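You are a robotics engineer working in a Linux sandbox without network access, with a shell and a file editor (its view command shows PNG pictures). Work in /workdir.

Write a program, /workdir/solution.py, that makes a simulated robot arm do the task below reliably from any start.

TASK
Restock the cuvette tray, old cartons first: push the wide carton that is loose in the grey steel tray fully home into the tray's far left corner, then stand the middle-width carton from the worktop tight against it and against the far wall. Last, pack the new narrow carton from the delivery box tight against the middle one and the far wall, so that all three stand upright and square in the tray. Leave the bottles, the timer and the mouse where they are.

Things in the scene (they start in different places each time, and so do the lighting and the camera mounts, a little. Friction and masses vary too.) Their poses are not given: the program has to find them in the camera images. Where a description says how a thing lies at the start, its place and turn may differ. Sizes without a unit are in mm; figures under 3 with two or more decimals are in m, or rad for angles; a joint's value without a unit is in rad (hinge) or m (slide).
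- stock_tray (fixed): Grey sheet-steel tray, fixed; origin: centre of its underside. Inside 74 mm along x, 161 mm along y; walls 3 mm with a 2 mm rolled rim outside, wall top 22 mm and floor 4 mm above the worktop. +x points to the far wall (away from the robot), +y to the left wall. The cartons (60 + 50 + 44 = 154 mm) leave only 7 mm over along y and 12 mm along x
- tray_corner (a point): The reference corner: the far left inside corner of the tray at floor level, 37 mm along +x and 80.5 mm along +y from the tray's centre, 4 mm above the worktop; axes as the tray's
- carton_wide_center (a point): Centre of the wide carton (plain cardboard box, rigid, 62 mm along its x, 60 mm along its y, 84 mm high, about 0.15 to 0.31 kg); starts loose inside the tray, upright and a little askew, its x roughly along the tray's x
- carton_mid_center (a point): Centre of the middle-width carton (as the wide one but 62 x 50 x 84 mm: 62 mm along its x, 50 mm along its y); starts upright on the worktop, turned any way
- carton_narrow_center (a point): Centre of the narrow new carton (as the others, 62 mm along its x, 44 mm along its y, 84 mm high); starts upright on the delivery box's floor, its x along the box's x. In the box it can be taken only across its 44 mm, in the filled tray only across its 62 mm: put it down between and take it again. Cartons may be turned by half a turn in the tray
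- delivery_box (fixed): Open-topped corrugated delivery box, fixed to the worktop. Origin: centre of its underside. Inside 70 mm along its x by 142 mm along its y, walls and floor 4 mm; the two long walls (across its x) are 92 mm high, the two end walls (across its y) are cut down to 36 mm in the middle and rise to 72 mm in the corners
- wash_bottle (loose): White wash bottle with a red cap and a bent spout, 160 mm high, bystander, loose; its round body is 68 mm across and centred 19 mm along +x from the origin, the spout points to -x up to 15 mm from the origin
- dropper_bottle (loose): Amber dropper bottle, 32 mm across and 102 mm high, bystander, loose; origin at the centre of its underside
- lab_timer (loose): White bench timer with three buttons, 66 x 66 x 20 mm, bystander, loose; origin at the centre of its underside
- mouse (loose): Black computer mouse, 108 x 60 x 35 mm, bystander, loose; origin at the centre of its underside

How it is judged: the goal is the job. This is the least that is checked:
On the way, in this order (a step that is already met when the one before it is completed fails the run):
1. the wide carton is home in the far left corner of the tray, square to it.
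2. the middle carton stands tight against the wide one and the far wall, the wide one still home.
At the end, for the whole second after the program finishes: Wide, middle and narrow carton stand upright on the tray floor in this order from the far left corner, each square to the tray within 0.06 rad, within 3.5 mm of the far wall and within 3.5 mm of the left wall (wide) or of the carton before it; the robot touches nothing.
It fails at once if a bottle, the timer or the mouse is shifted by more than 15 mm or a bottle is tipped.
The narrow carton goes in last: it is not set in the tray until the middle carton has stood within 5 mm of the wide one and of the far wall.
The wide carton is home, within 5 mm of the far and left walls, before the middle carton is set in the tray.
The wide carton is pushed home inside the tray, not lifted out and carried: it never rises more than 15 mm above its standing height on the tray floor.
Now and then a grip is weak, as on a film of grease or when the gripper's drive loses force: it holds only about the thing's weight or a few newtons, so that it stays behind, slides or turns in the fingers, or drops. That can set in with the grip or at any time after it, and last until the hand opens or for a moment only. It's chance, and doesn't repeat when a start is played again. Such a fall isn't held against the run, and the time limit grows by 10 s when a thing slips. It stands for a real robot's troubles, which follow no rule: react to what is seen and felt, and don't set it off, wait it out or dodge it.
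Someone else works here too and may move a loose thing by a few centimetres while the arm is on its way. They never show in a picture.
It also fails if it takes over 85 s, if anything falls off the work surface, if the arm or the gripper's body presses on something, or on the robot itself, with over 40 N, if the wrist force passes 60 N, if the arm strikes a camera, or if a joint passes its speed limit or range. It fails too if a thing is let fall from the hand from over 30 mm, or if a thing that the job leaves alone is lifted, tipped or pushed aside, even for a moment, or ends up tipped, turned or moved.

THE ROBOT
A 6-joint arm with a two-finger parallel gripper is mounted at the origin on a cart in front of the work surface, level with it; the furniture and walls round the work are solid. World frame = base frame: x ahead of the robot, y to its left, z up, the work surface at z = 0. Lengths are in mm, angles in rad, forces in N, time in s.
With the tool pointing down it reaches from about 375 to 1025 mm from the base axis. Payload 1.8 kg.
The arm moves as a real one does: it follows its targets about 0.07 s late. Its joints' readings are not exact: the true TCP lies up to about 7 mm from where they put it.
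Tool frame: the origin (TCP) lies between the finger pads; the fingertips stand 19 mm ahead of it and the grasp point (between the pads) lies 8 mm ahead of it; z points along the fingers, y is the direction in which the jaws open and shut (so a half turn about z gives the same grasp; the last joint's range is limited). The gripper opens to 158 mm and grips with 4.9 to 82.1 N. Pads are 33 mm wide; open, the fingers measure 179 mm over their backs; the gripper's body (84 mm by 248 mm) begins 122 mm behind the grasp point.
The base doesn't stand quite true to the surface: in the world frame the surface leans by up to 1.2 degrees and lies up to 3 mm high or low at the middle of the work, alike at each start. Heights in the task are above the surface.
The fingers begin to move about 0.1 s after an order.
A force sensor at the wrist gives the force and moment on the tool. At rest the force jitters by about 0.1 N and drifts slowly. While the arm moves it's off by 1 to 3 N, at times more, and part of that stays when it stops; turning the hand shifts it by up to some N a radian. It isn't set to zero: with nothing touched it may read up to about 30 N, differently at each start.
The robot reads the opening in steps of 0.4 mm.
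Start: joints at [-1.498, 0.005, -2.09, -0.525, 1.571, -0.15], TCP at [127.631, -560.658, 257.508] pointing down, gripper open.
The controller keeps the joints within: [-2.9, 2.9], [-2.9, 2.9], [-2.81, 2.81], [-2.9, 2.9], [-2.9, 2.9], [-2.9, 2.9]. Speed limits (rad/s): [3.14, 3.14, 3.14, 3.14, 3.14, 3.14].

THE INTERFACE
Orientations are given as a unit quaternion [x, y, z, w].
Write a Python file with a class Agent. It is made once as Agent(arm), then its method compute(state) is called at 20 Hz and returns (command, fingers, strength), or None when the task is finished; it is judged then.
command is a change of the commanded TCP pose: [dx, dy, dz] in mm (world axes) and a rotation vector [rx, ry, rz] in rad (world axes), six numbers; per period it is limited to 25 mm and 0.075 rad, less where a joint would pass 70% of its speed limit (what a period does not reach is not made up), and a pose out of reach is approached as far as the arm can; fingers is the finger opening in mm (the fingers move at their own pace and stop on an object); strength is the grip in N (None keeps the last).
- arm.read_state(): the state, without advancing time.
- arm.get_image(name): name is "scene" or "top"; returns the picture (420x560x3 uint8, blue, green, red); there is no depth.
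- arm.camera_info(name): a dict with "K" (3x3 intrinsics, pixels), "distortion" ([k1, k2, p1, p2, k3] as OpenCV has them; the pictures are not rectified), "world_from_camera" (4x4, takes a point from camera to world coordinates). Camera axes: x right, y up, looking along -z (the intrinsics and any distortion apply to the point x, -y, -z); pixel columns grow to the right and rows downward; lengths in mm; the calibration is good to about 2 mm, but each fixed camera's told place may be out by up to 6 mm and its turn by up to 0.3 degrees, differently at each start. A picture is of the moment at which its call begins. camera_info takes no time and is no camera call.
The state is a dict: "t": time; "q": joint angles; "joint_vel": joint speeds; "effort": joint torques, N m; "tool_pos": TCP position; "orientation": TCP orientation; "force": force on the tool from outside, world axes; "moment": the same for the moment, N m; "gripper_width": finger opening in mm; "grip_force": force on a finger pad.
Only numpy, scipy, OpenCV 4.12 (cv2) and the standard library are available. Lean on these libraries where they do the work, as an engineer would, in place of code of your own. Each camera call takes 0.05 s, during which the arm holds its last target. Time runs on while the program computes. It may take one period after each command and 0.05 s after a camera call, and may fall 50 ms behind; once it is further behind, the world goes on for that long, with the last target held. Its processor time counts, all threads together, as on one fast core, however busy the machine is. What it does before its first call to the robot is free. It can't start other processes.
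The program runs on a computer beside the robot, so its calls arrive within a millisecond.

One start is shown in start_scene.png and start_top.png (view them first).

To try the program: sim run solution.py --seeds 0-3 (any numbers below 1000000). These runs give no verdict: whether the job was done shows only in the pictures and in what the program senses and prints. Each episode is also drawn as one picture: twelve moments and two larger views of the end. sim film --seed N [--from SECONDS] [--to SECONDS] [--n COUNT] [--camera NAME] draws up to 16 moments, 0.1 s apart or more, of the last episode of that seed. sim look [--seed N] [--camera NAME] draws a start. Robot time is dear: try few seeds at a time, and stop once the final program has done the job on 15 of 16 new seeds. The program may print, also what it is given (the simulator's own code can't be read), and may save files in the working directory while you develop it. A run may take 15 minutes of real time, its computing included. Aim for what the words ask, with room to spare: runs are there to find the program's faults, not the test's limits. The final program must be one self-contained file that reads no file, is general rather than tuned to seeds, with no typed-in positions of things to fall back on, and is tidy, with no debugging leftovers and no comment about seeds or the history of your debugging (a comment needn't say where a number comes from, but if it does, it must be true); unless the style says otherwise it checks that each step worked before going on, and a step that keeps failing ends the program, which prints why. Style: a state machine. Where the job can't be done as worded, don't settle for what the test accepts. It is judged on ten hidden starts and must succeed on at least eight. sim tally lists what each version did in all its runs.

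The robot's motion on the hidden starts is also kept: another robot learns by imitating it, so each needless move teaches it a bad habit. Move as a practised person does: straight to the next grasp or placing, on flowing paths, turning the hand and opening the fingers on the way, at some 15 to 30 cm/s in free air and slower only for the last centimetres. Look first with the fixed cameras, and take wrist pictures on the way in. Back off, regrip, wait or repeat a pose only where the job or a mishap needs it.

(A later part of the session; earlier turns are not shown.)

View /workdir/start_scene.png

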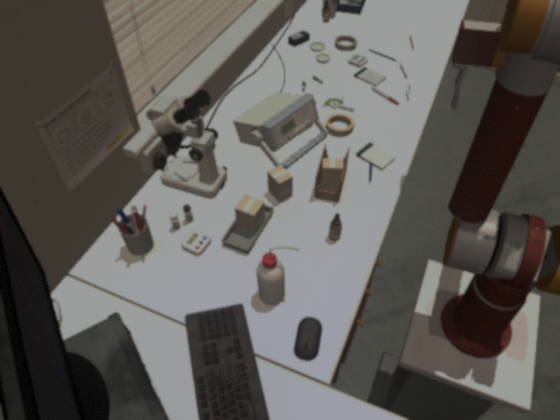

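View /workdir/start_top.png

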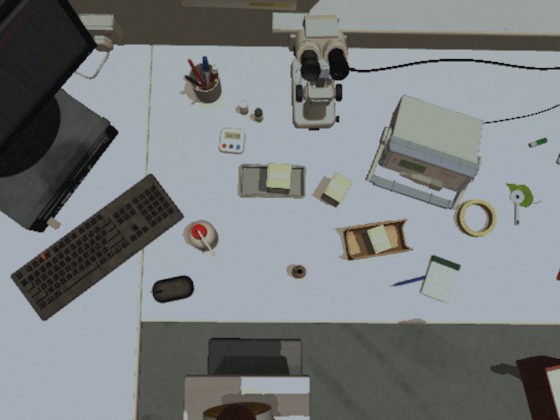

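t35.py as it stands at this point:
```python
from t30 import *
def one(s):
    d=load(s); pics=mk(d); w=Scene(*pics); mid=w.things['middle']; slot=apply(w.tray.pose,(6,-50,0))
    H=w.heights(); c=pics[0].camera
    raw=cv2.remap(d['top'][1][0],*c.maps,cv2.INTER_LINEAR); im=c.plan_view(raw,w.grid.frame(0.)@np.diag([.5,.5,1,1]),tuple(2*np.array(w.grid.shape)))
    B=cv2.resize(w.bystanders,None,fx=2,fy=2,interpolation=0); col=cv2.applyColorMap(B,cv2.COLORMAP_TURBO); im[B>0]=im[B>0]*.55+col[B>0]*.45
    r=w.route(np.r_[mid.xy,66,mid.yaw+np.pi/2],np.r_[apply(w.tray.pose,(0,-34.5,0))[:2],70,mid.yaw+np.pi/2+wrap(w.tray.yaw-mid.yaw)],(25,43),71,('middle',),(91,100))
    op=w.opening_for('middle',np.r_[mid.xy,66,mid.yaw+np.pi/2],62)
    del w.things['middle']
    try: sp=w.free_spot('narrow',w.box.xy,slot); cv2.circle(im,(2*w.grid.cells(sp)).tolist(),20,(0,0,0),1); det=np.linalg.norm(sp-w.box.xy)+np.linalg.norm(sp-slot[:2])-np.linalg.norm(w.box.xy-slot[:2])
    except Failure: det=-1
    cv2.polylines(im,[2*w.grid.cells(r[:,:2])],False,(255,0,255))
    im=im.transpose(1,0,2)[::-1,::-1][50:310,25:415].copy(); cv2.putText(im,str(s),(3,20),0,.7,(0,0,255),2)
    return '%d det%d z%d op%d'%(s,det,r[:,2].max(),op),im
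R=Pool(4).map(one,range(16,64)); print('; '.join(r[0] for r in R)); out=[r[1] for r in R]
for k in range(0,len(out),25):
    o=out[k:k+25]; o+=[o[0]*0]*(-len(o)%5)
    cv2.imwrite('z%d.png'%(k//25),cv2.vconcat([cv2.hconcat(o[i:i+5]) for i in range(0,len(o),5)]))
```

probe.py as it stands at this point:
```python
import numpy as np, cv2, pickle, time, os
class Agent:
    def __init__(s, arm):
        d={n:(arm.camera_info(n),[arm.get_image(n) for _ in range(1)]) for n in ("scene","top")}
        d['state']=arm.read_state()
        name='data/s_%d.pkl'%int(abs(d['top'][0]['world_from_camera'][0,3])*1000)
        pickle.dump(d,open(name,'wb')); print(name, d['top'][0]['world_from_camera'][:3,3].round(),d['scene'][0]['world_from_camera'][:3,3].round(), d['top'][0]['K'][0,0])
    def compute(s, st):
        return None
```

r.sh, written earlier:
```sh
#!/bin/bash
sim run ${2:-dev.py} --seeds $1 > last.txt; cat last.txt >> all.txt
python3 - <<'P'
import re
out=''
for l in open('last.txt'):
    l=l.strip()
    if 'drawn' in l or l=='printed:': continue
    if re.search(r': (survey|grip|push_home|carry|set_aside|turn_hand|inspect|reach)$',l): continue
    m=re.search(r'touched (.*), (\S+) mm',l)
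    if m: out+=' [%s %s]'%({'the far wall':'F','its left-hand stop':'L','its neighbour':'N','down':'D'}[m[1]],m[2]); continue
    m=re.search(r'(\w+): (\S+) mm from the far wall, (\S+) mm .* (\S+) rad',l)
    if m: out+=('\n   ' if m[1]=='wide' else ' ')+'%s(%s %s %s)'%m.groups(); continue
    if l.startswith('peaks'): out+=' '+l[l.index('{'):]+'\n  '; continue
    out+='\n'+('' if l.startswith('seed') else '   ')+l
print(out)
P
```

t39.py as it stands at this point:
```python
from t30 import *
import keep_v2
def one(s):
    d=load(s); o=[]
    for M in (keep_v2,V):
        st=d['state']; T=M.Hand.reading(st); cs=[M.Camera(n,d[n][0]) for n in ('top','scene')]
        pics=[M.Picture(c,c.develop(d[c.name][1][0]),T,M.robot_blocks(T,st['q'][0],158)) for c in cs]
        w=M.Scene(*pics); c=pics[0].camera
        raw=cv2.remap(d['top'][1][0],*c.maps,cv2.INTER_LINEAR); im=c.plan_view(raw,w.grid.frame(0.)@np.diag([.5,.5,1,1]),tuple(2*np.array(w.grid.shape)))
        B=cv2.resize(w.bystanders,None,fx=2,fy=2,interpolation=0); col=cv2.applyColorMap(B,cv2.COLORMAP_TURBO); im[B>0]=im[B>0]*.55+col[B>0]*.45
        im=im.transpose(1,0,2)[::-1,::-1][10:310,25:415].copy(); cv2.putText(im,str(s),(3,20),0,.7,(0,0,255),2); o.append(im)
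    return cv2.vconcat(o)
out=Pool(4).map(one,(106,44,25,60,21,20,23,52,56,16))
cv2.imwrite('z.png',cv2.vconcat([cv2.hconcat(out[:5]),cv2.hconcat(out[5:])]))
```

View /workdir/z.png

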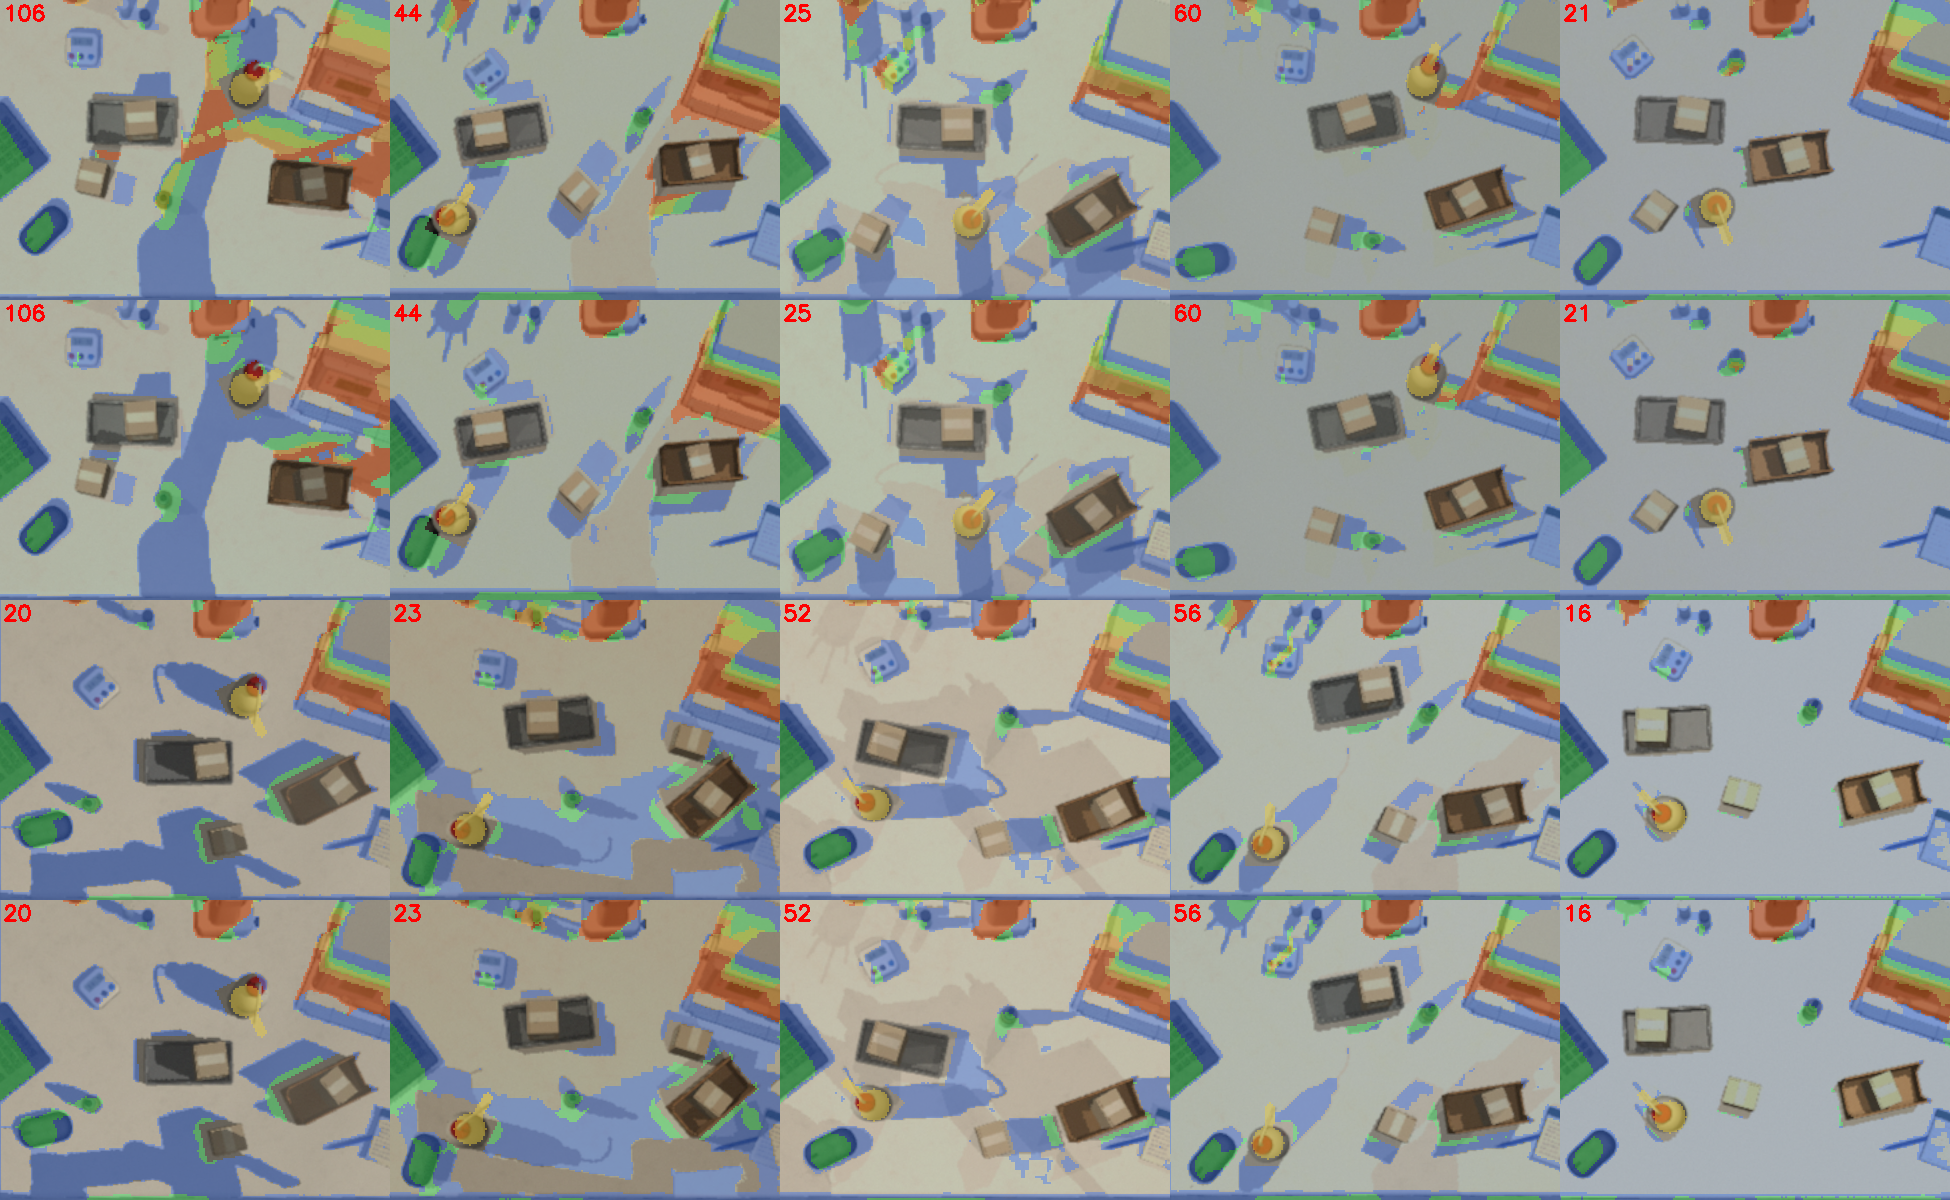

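```bash
cd /workdir && python3 t35.py | tr ';' '\n' | grep -c 'det-1'; md5sum solution.py; ./r.sh 108-111 solution.py; cp last.txt final_a.txt
```

```text
0
5028d9b2c6e5c56d8fb4d7fab29ceee5  solution.py

seed 108: ran (34.35 s, 0.6 s of it while the program computed) {'wrist_N': 8.33, 'joint_speed': 0.43}; upsets: ['carton_mid was moved 27 mm at 4.0 s']
   [F +0.2] [L -0.3]
   10.4 s  middle: it has been moved [F +0.9] [L +0.1] [D +0.4] [N +1.7] [F +0.3] [L +1.6]
   wide(0.6 -0.6 0.005) middle(-0.2 0.4 0.009) narrow(-0.8 0.5 0.021)
seed 109: ran (30.48 s, 0.58 s of it while the program computed) {'wrist_N': 16.54, 'joint_speed': 0.43}
   [F +0.8] [L -0.4] [F -0.1] [L -1.8] [D +0.6] [N +0.4] [F +0.3] [L +0.3]
   wide(0.5 -0.5 0.000) middle(-0.1 0.7 0.011) narrow(-0.3 -0.2 0.013)
seed 110: ran (31.08 s, 0.68 s of it while the program computed) {'wrist_N': 9.21, 'joint_speed': 0.52}
   [F -1.2] [L +1.2] [F +0.2] [L +1.5] [D +0.4] [N +1.7] [F +0.0] [L +1.7]
   wide(1.3 -1.1 0.000)
   middle: felt home, not clearly seen narrow(0.4 0.0 0.010)
seed 111: ran (38.1 s, 0.6 s of it while the program computed) {'wrist_N': 12.36, 'joint_speed': 0.44}
   [F -1.4] [L +0.6] [F +0.4] [L +0.7] [D -0.2] [N -2.7] [F +0.0] [L -2.4]
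   wide(1.8 -0.4 0.012)
   middle: felt home, not clearly seen narrow(1.1 0.2 0.001)
   4 run
```

```bash
cd /workdir && awk '/^seed 111: ran/,/drawn/' last.txt | grep -v touched; ./r.sh 112-115 solution.py; cp last.txt final_b.txt; cp $(ls -t pics/film_*_111.png | head -1) z.png
```

View /workdir/z.png

```text
seed 111: ran (38.1 s, 0.6 s of it while the program computed)
  peaks (forces smoothed over 0.04 s; joint_speed as a share of its limit): {'wrist_N': 12.36, 'joint_speed': 0.44}
  printed:
      0.0 s  wide: survey
      0.7 s  wide: reach
      5.1 s  wide: grip
      5.3 s  wide: push_home
      7.6 s  middle: reach
     11.5 s  middle: grip
     11.8 s  middle: carry
     16.6 s  middle: push_home
     18.2 s  narrow: reach
     22.4 s  narrow: grip
     22.6 s  narrow: set_aside
     25.9 s  narrow: turn_hand
     27.4 s  narrow: grip
     27.8 s  narrow: carry
     32.9 s  narrow: push_home
     34.0 s  narrow: inspect
    wide: 1.8 mm from the far wall, -0.4 mm gap on its left, 0.012 rad askew
    middle: felt home, not clearly seen
    narrow: 1.1 mm from the far wall, 0.2 mm gap on its left, 0.001 rad askew
seed 108 drawn, picture: /workdir/pics/film_120_108.png

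seed 112: ran (34.98 s, 0.57 s of it while the program computed) {'wrist_N': 8.61, 'joint_speed': 0.45}
   [F -0.4] [L +0.4] [F +0.6] [L +1.2] [D +0.4]
   25.1 s  narrow: it slipped out of the fingers
   25.1 s  narrow: recover
   25.5 s  narrow: find_again [N -1.0] [F +0.0] [L -1.0]
   wide(-0.4 -0.6 -0.000) middle(-0.4 0.4 0.006) narrow(-0.7 -0.2 0.021)
seed 113: ran (31.12 s, 0.57 s of it while the program computed) {'wrist_N': 14.56, 'joint_speed': 0.43}
   [F -0.2] [L +0.3] [F -0.1] [L +0.8] [D +5.1]
   20.0 s  narrow: find_again [N +0.5] [F -0.1] [L +0.6]
   wide(0.5 0.2 0.017) middle(-0.6 -0.6 0.006) narrow(-0.8 0.6 0.040)
seed 114: ran (31.42 s, 0.62 s of it while the program computed) {'wrist_N': 11.14, 'joint_speed': 0.43}
   [F +3.1] [L +0.8] [F +0.6] [L -1.8] [D -0.2] [N +0.6] [F +0.7] [L +0.5]
   wide(-1.9 -2.4 0.006) middle(-2.7 2.5 0.021) narrow(-3.0 -0.8 0.025)
seed 115: ran (30.53 s, 0.58 s of it while the program computed) {'wrist_N': 7.15, 'joint_speed': 0.43}
   [F -0.6] [L +0.7] [F +0.6] [L +0.8] [D +0.5] [N +0.5] [F +0.8] [L +0.5]
   wide(-0.1 -1.3 0.006) middle(-0.5 0.7 0.010) narrow(-0.7 -0.4 0.008)
   4 run
```

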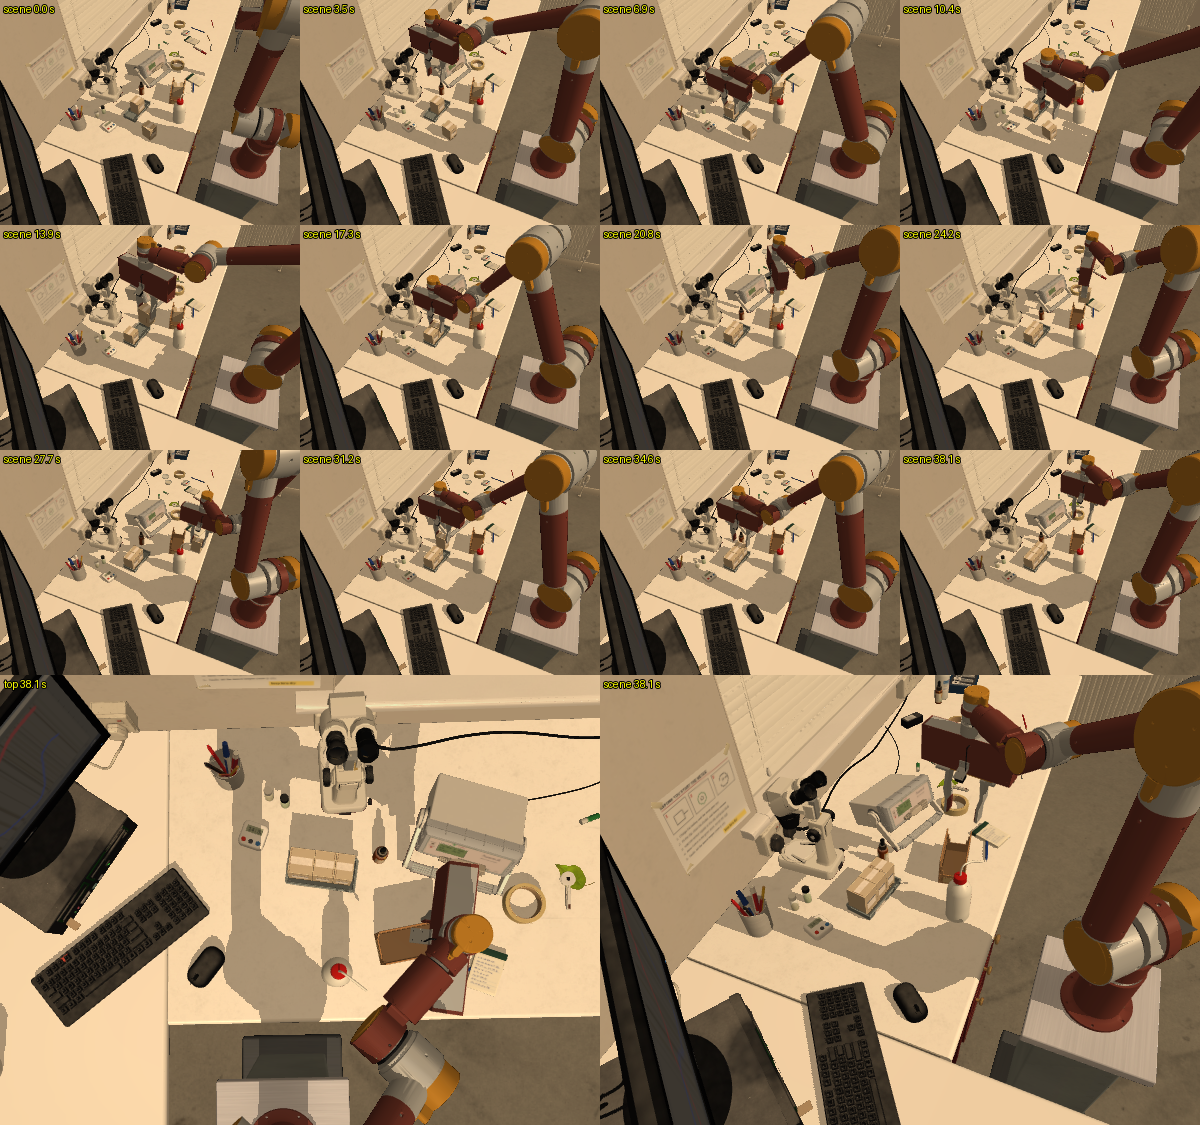

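```bash
cd /workdir && cat > ends.py <<'E'
import cv2,glob,os,sys,numpy as np
out=[]
for s in sys.argv[1:]:
    f=max(glob.glob('pics/film_*_%s.png'%s),key=os.path.getmtime); im=cv2.imread(f)[675:,:600]
    b=im[120:300,180:400].astype(np.float32); g=np.median(b.reshape(-1,3),axis=0); n=b/g
    w=(n[...,2]-n[...,0])*(n.mean(2)>.55)*(n[...,1]>.8*n[...,2]); x,y=cv2.minMaxLoc(cv2.blur(w.clip(-.05,.15).astype(np.float32),(64,24)))[3]; x+=180;y+=120
    t=cv2.resize(im[y-36:y+36,x-54:x+54],None,fx=4.4,fy=4.4,interpolation=cv2.INTER_CUBIC); cv2.putText(t,s,(3,22),0,.8,(0,0,255),2); out.append(t)
out+=[out[0]*0]*(-len(out)%4)
cv2.imwrite('z.png',cv2.vconcat([cv2.hconcat(out[i:i+4]) for i in range(0,len(out),4)]))
E
python3 ends.py 108 109 110 111 112 113 114 115; cp z.png z1.png; sim run probe.py --seeds 111 > p.txt; echo "seed 111: $(grep -o 'data/s_[0-9]*.pkl' p.txt)" >> data/index.txt; sed -i 's/(106,44,25,60,21,20,23,52,56,16)/(111,106,44,25,60,20,23,52,56,16)/' t39.py; python3 t39.py
```

View /workdir/z1.png

View /workdir/z.png

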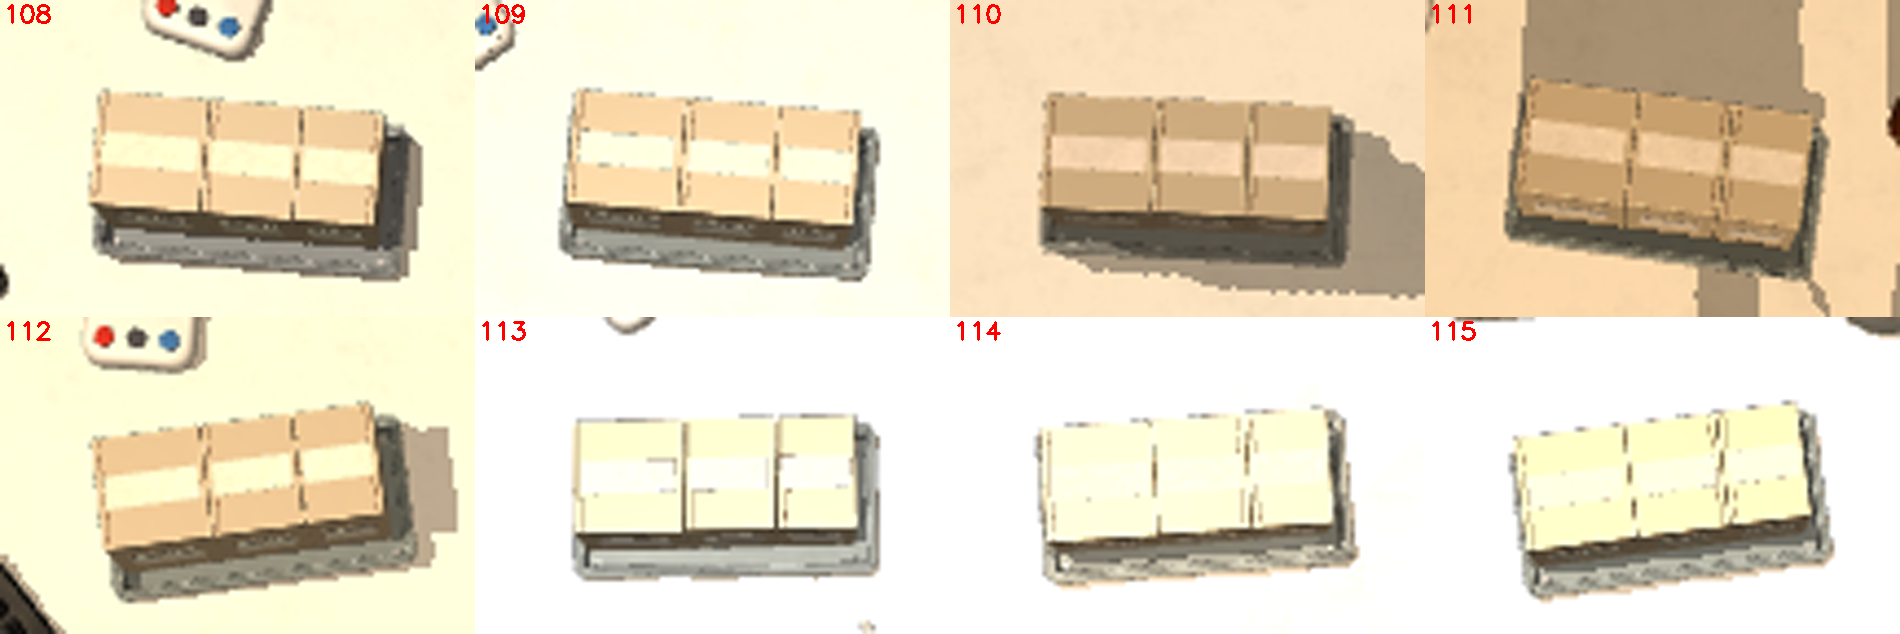

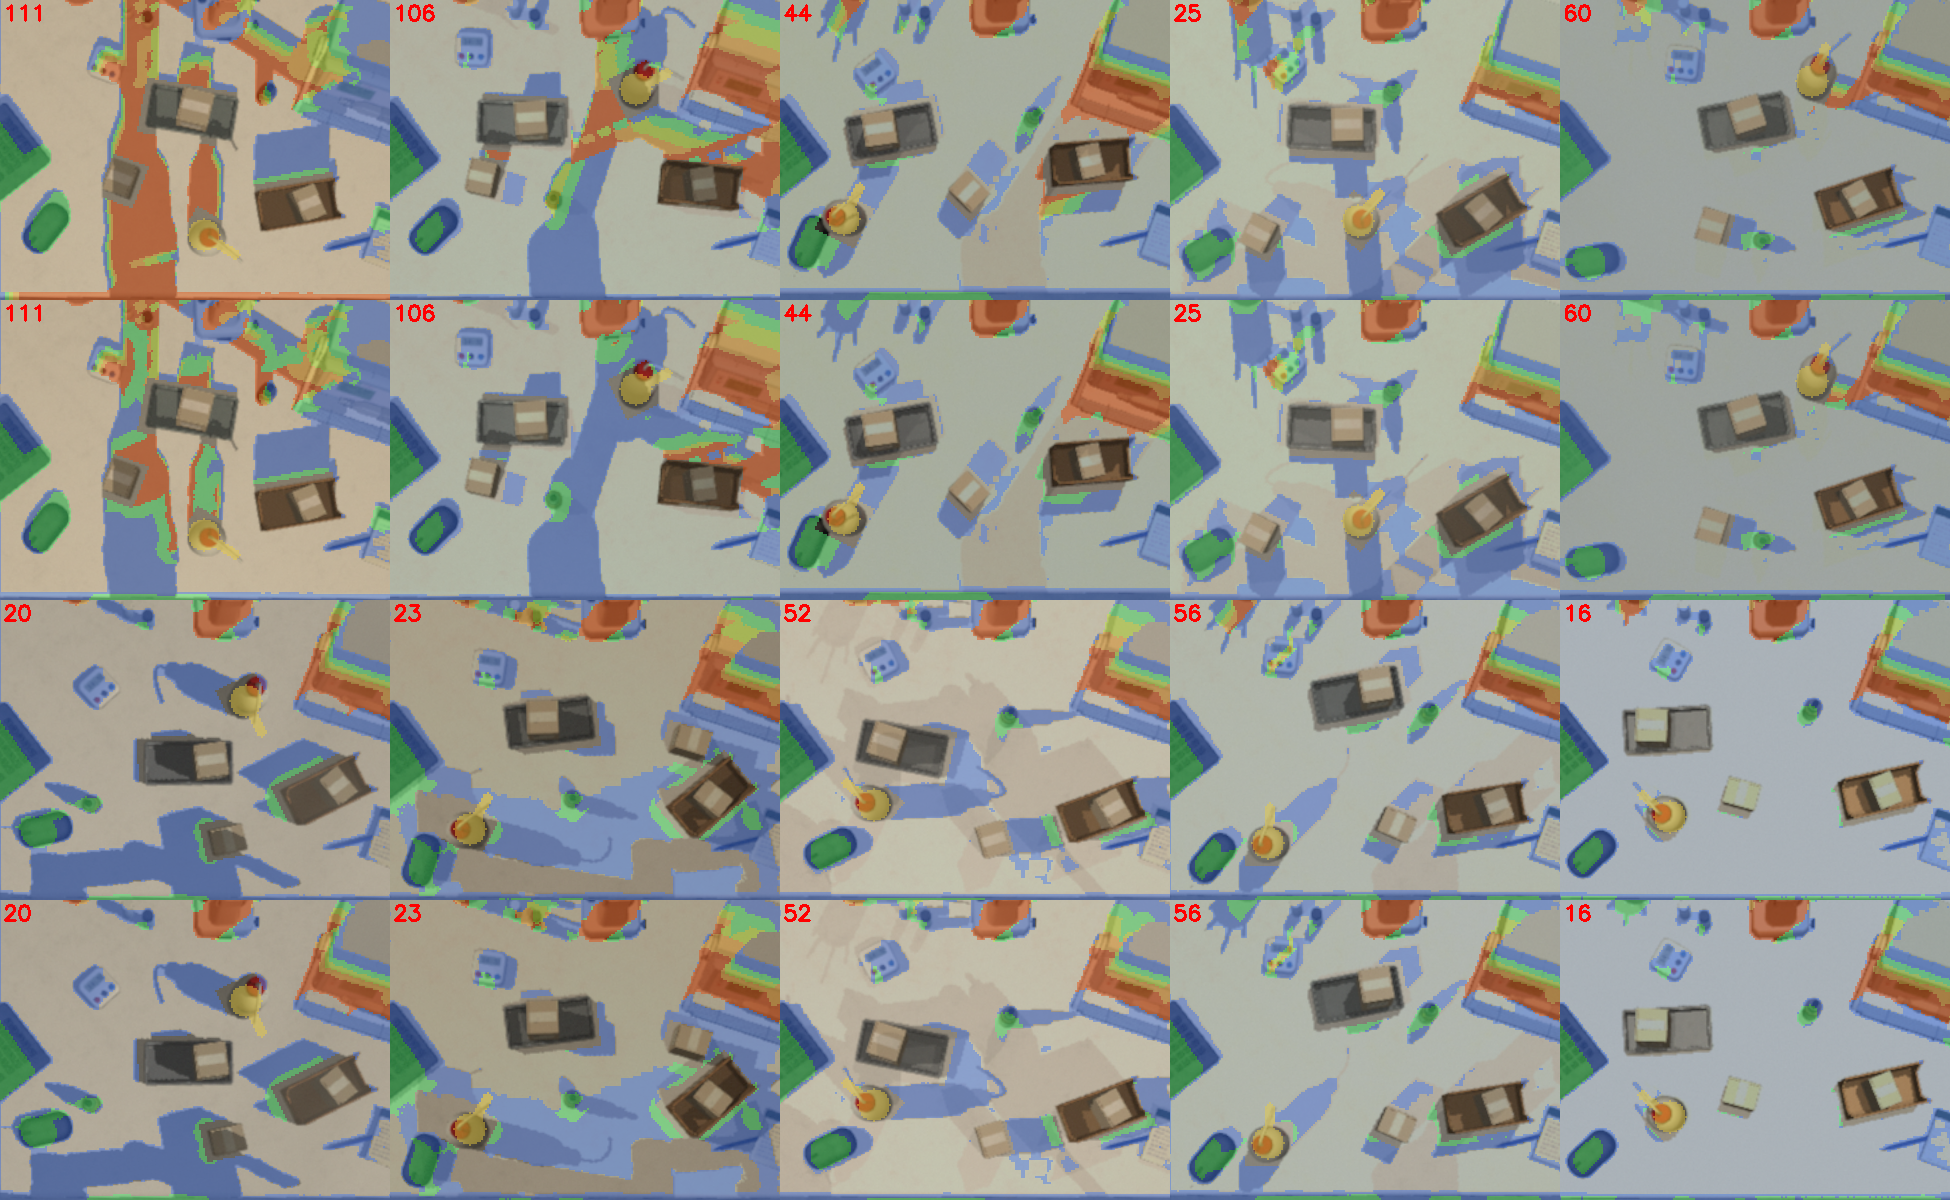

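```bash
cd /workdir && ./r.sh 116-119 solution.py; cp last.txt final_c.txt
```

```text

seed 116: ran (29.43 s, 0.58 s of it while the program computed) {'wrist_N': 7.58, 'joint_speed': 0.47}
   [F -1.8] [L +4.4] [F +0.7] [L -3.3] [D +0.2] [N -1.5] [F +1.7] [L -1.6]
   wide(0.5 -0.6 0.006)
   middle: felt home, not clearly seen narrow(-1.7 0.3 0.032)
seed 117: ran (32.21 s, 0.56 s of it while the program computed) {'wrist_N': 10.44, 'joint_speed': 0.43}; upsets: ['carton_mid was moved 29 mm at 2.9 s']
   [F -0.1] [L +0.7] [F +0.3] [L +0.6] [D -0.1] [N +0.1] [F +0.0] [L +0.1]
   wide(0.8 -0.5 -0.003)
   middle: felt home, not clearly seen narrow(0.4 -0.3 0.026)
seed 118: ran (33.43 s, 0.58 s of it while the program computed) {'wrist_N': 17.77, 'joint_speed': 0.47}; upsets: ['carton_mid was moved 15 mm at 2.9 s']
   [F +1.0] [L +0.7] [F +0.1] [L -1.7] [D +0.0] [N -1.4] [F +0.2] [L -1.4]
   wide(1.8 -1.4 -0.004) middle(0.0 0.0 0.008) narrow(-0.4 -0.1 0.006)
seed 119: ran (32.93 s, 0.58 s of it while the program computed) {'wrist_N': 11.38, 'joint_speed': 0.43}; upsets: ['carton_mid was moved 27 mm at 5.4 s']
   [F -0.1] [L -0.2] [F +0.9] [L -1.4] [D +0.3] [N -1.8] [F +0.5] [L -2.4]
   wide(1.3 -0.6 -0.001) middle(-0.6 0.1 0.003) narrow(-1.2 0.5 0.011)
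   4 run
```

```bash
cd /workdir && ./r.sh 120-123 solution.py; cp last.txt final_d.txt; python3 ends.py 116 117 118 119 120 121 122 123; sim tally; md5sum solution.py
```

View /workdir/z.png

```text

seed 120: ran (33.02 s, 0.57 s of it while the program computed) {'wrist_N': 7.52, 'joint_speed': 0.43}
   [F -2.2] [L +2.7] [F +0.4] [L -2.0] [D +0.4]
   22.6 s  narrow: it slipped out of the fingers
   22.6 s  narrow: recover
   22.9 s  narrow: find_again [N +0.3] [F +0.4] [L +0.2]
   wide(0.3 -0.2 -0.003) middle(0.1 0.2 0.005) narrow(-0.1 -0.5 0.015)
seed 121: ran (31.67 s, 0.57 s of it while the program computed) {'wrist_N': 11.8, 'joint_speed': 0.43}; upsets: ['carton_mid was moved 15 mm at 2.5 s']
   [F -1.3] [L +0.2] [F +0.2] [L -3.6] [D +0.4] [N -0.5] [F -0.1] [L -0.6]
   wide(2.2 -1.5 -0.006) middle(1.3 1.3 -0.008) narrow(0.9 -0.0 0.009)
seed 122: ran (31.27 s, 0.62 s of it while the program computed) {'wrist_N': 11.74, 'joint_speed': 0.57}; upsets: ['carton_mid was moved 25 mm at 4.3 s']
   [F -0.6] [L +1.3] [F +0.7] [L -3.4] [D +0.2] [N -2.0] [F -0.1] [L -2.0]
   wide(1.0 -1.6 -0.002) middle(-0.0 0.6 0.013) narrow(-0.2 -0.4 0.011)
seed 123: ran (34.78 s, 0.62 s of it while the program computed) {'wrist_N': 7.19, 'joint_speed': 0.43}; upsets: ['carton_mid was moved 18 mm at 3.0 s']
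   [F -0.4] [L +0.8] [F -0.1] [L -0.7] [D +0.7] [N +0.1] [F +0.1] [L +0.0]
   wide(0.7 -0.8 0.000) middle(0.4 0.3 -0.008) narrow(0.2 0.0 0.007)
   4 run
versions 1-3: 18 runs
version 4, probe3.py: 3 runs, on seeds 0,5,10; peak wrist force 18 N, highest fall 0 mm, largest shift of a thing to be left alone 0 mm
version 5, dev.py: 27 runs, on seeds 0-18; peak wrist force 64 N, highest fall 141 mm, largest shift of a thing to be left alone 0 mm
version 6, probe4.py: 1 runs, on seeds 0; peak wrist force 2 N, highest fall 0 mm, largest shift of a thing to be left alone 0 mm
version 7, inj1.py: 2 runs, on seeds 13; peak wrist force 61 N, highest fall 1 mm, largest shift of a thing to be left alone 0 mm
version 8, inj2.py: 1 runs, on seeds 19; peak wrist force 38 N, highest fall 0 mm, largest shift of a thing to be left alone 0 mm
version 9, inj3.py: 2 runs, on seeds 20,26; peak wrist force 16 N, highest fall 69 mm, largest shift of a thing to be left alone 0 mm
version 10, probe.py: 50 runs, on seeds 16-63,106,111; peak wrist force 0 N, highest fall 0 mm, largest shift of a thing to be left alone 0 mm
version 11, dev.py: 3 runs, on seeds 20,40,53; peak wrist force 22 N, highest fall 0 mm, largest shift of a thing to be left alone 0 mm
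version 12, inj4.py: 2 runs, on seeds 47,63; peak wrist force 32 N, highest fall 0 mm, largest shift of a thing to be left alone 0 mm
version 13, solution.py: 4 runs, on seeds 100-103; peak wrist force 19 N, highest fall 0 mm, largest shift of a thing to be left alone 0 mm
version 14, solution.py: 4 runs, on seeds 104-107; peak wrist force 19 N, highest fall 0 mm, largest shift of a thing to be left alone 0 mm
version 15, solution.py as it stands: 16 runs, on seeds 108-123; peak wrist force 18 N, highest fall 0 mm, largest shift of a thing to be left alone 0 mm
5028d9b2c6e5c56d8fb4d7fab29ceee5  solution.py
```

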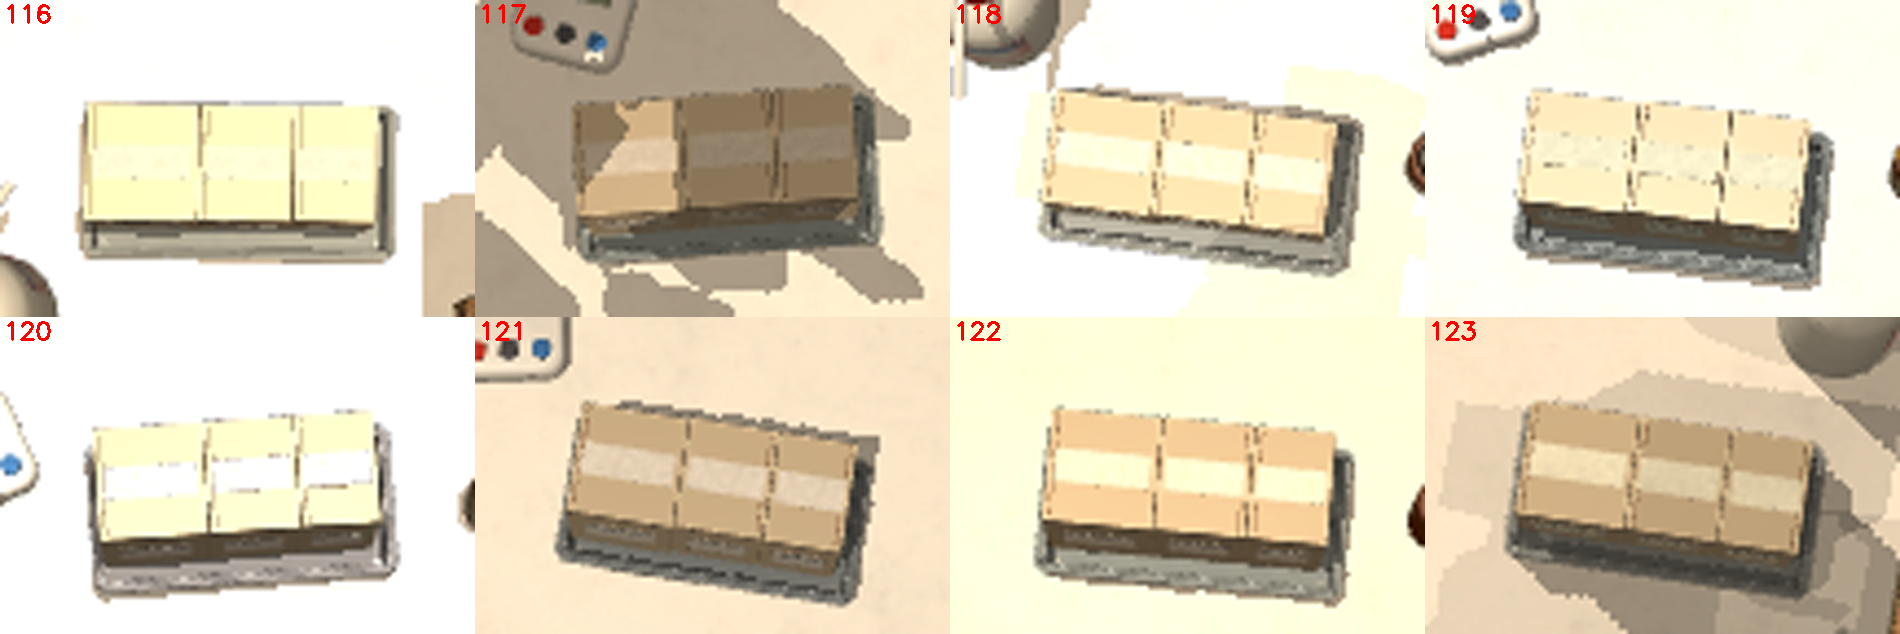

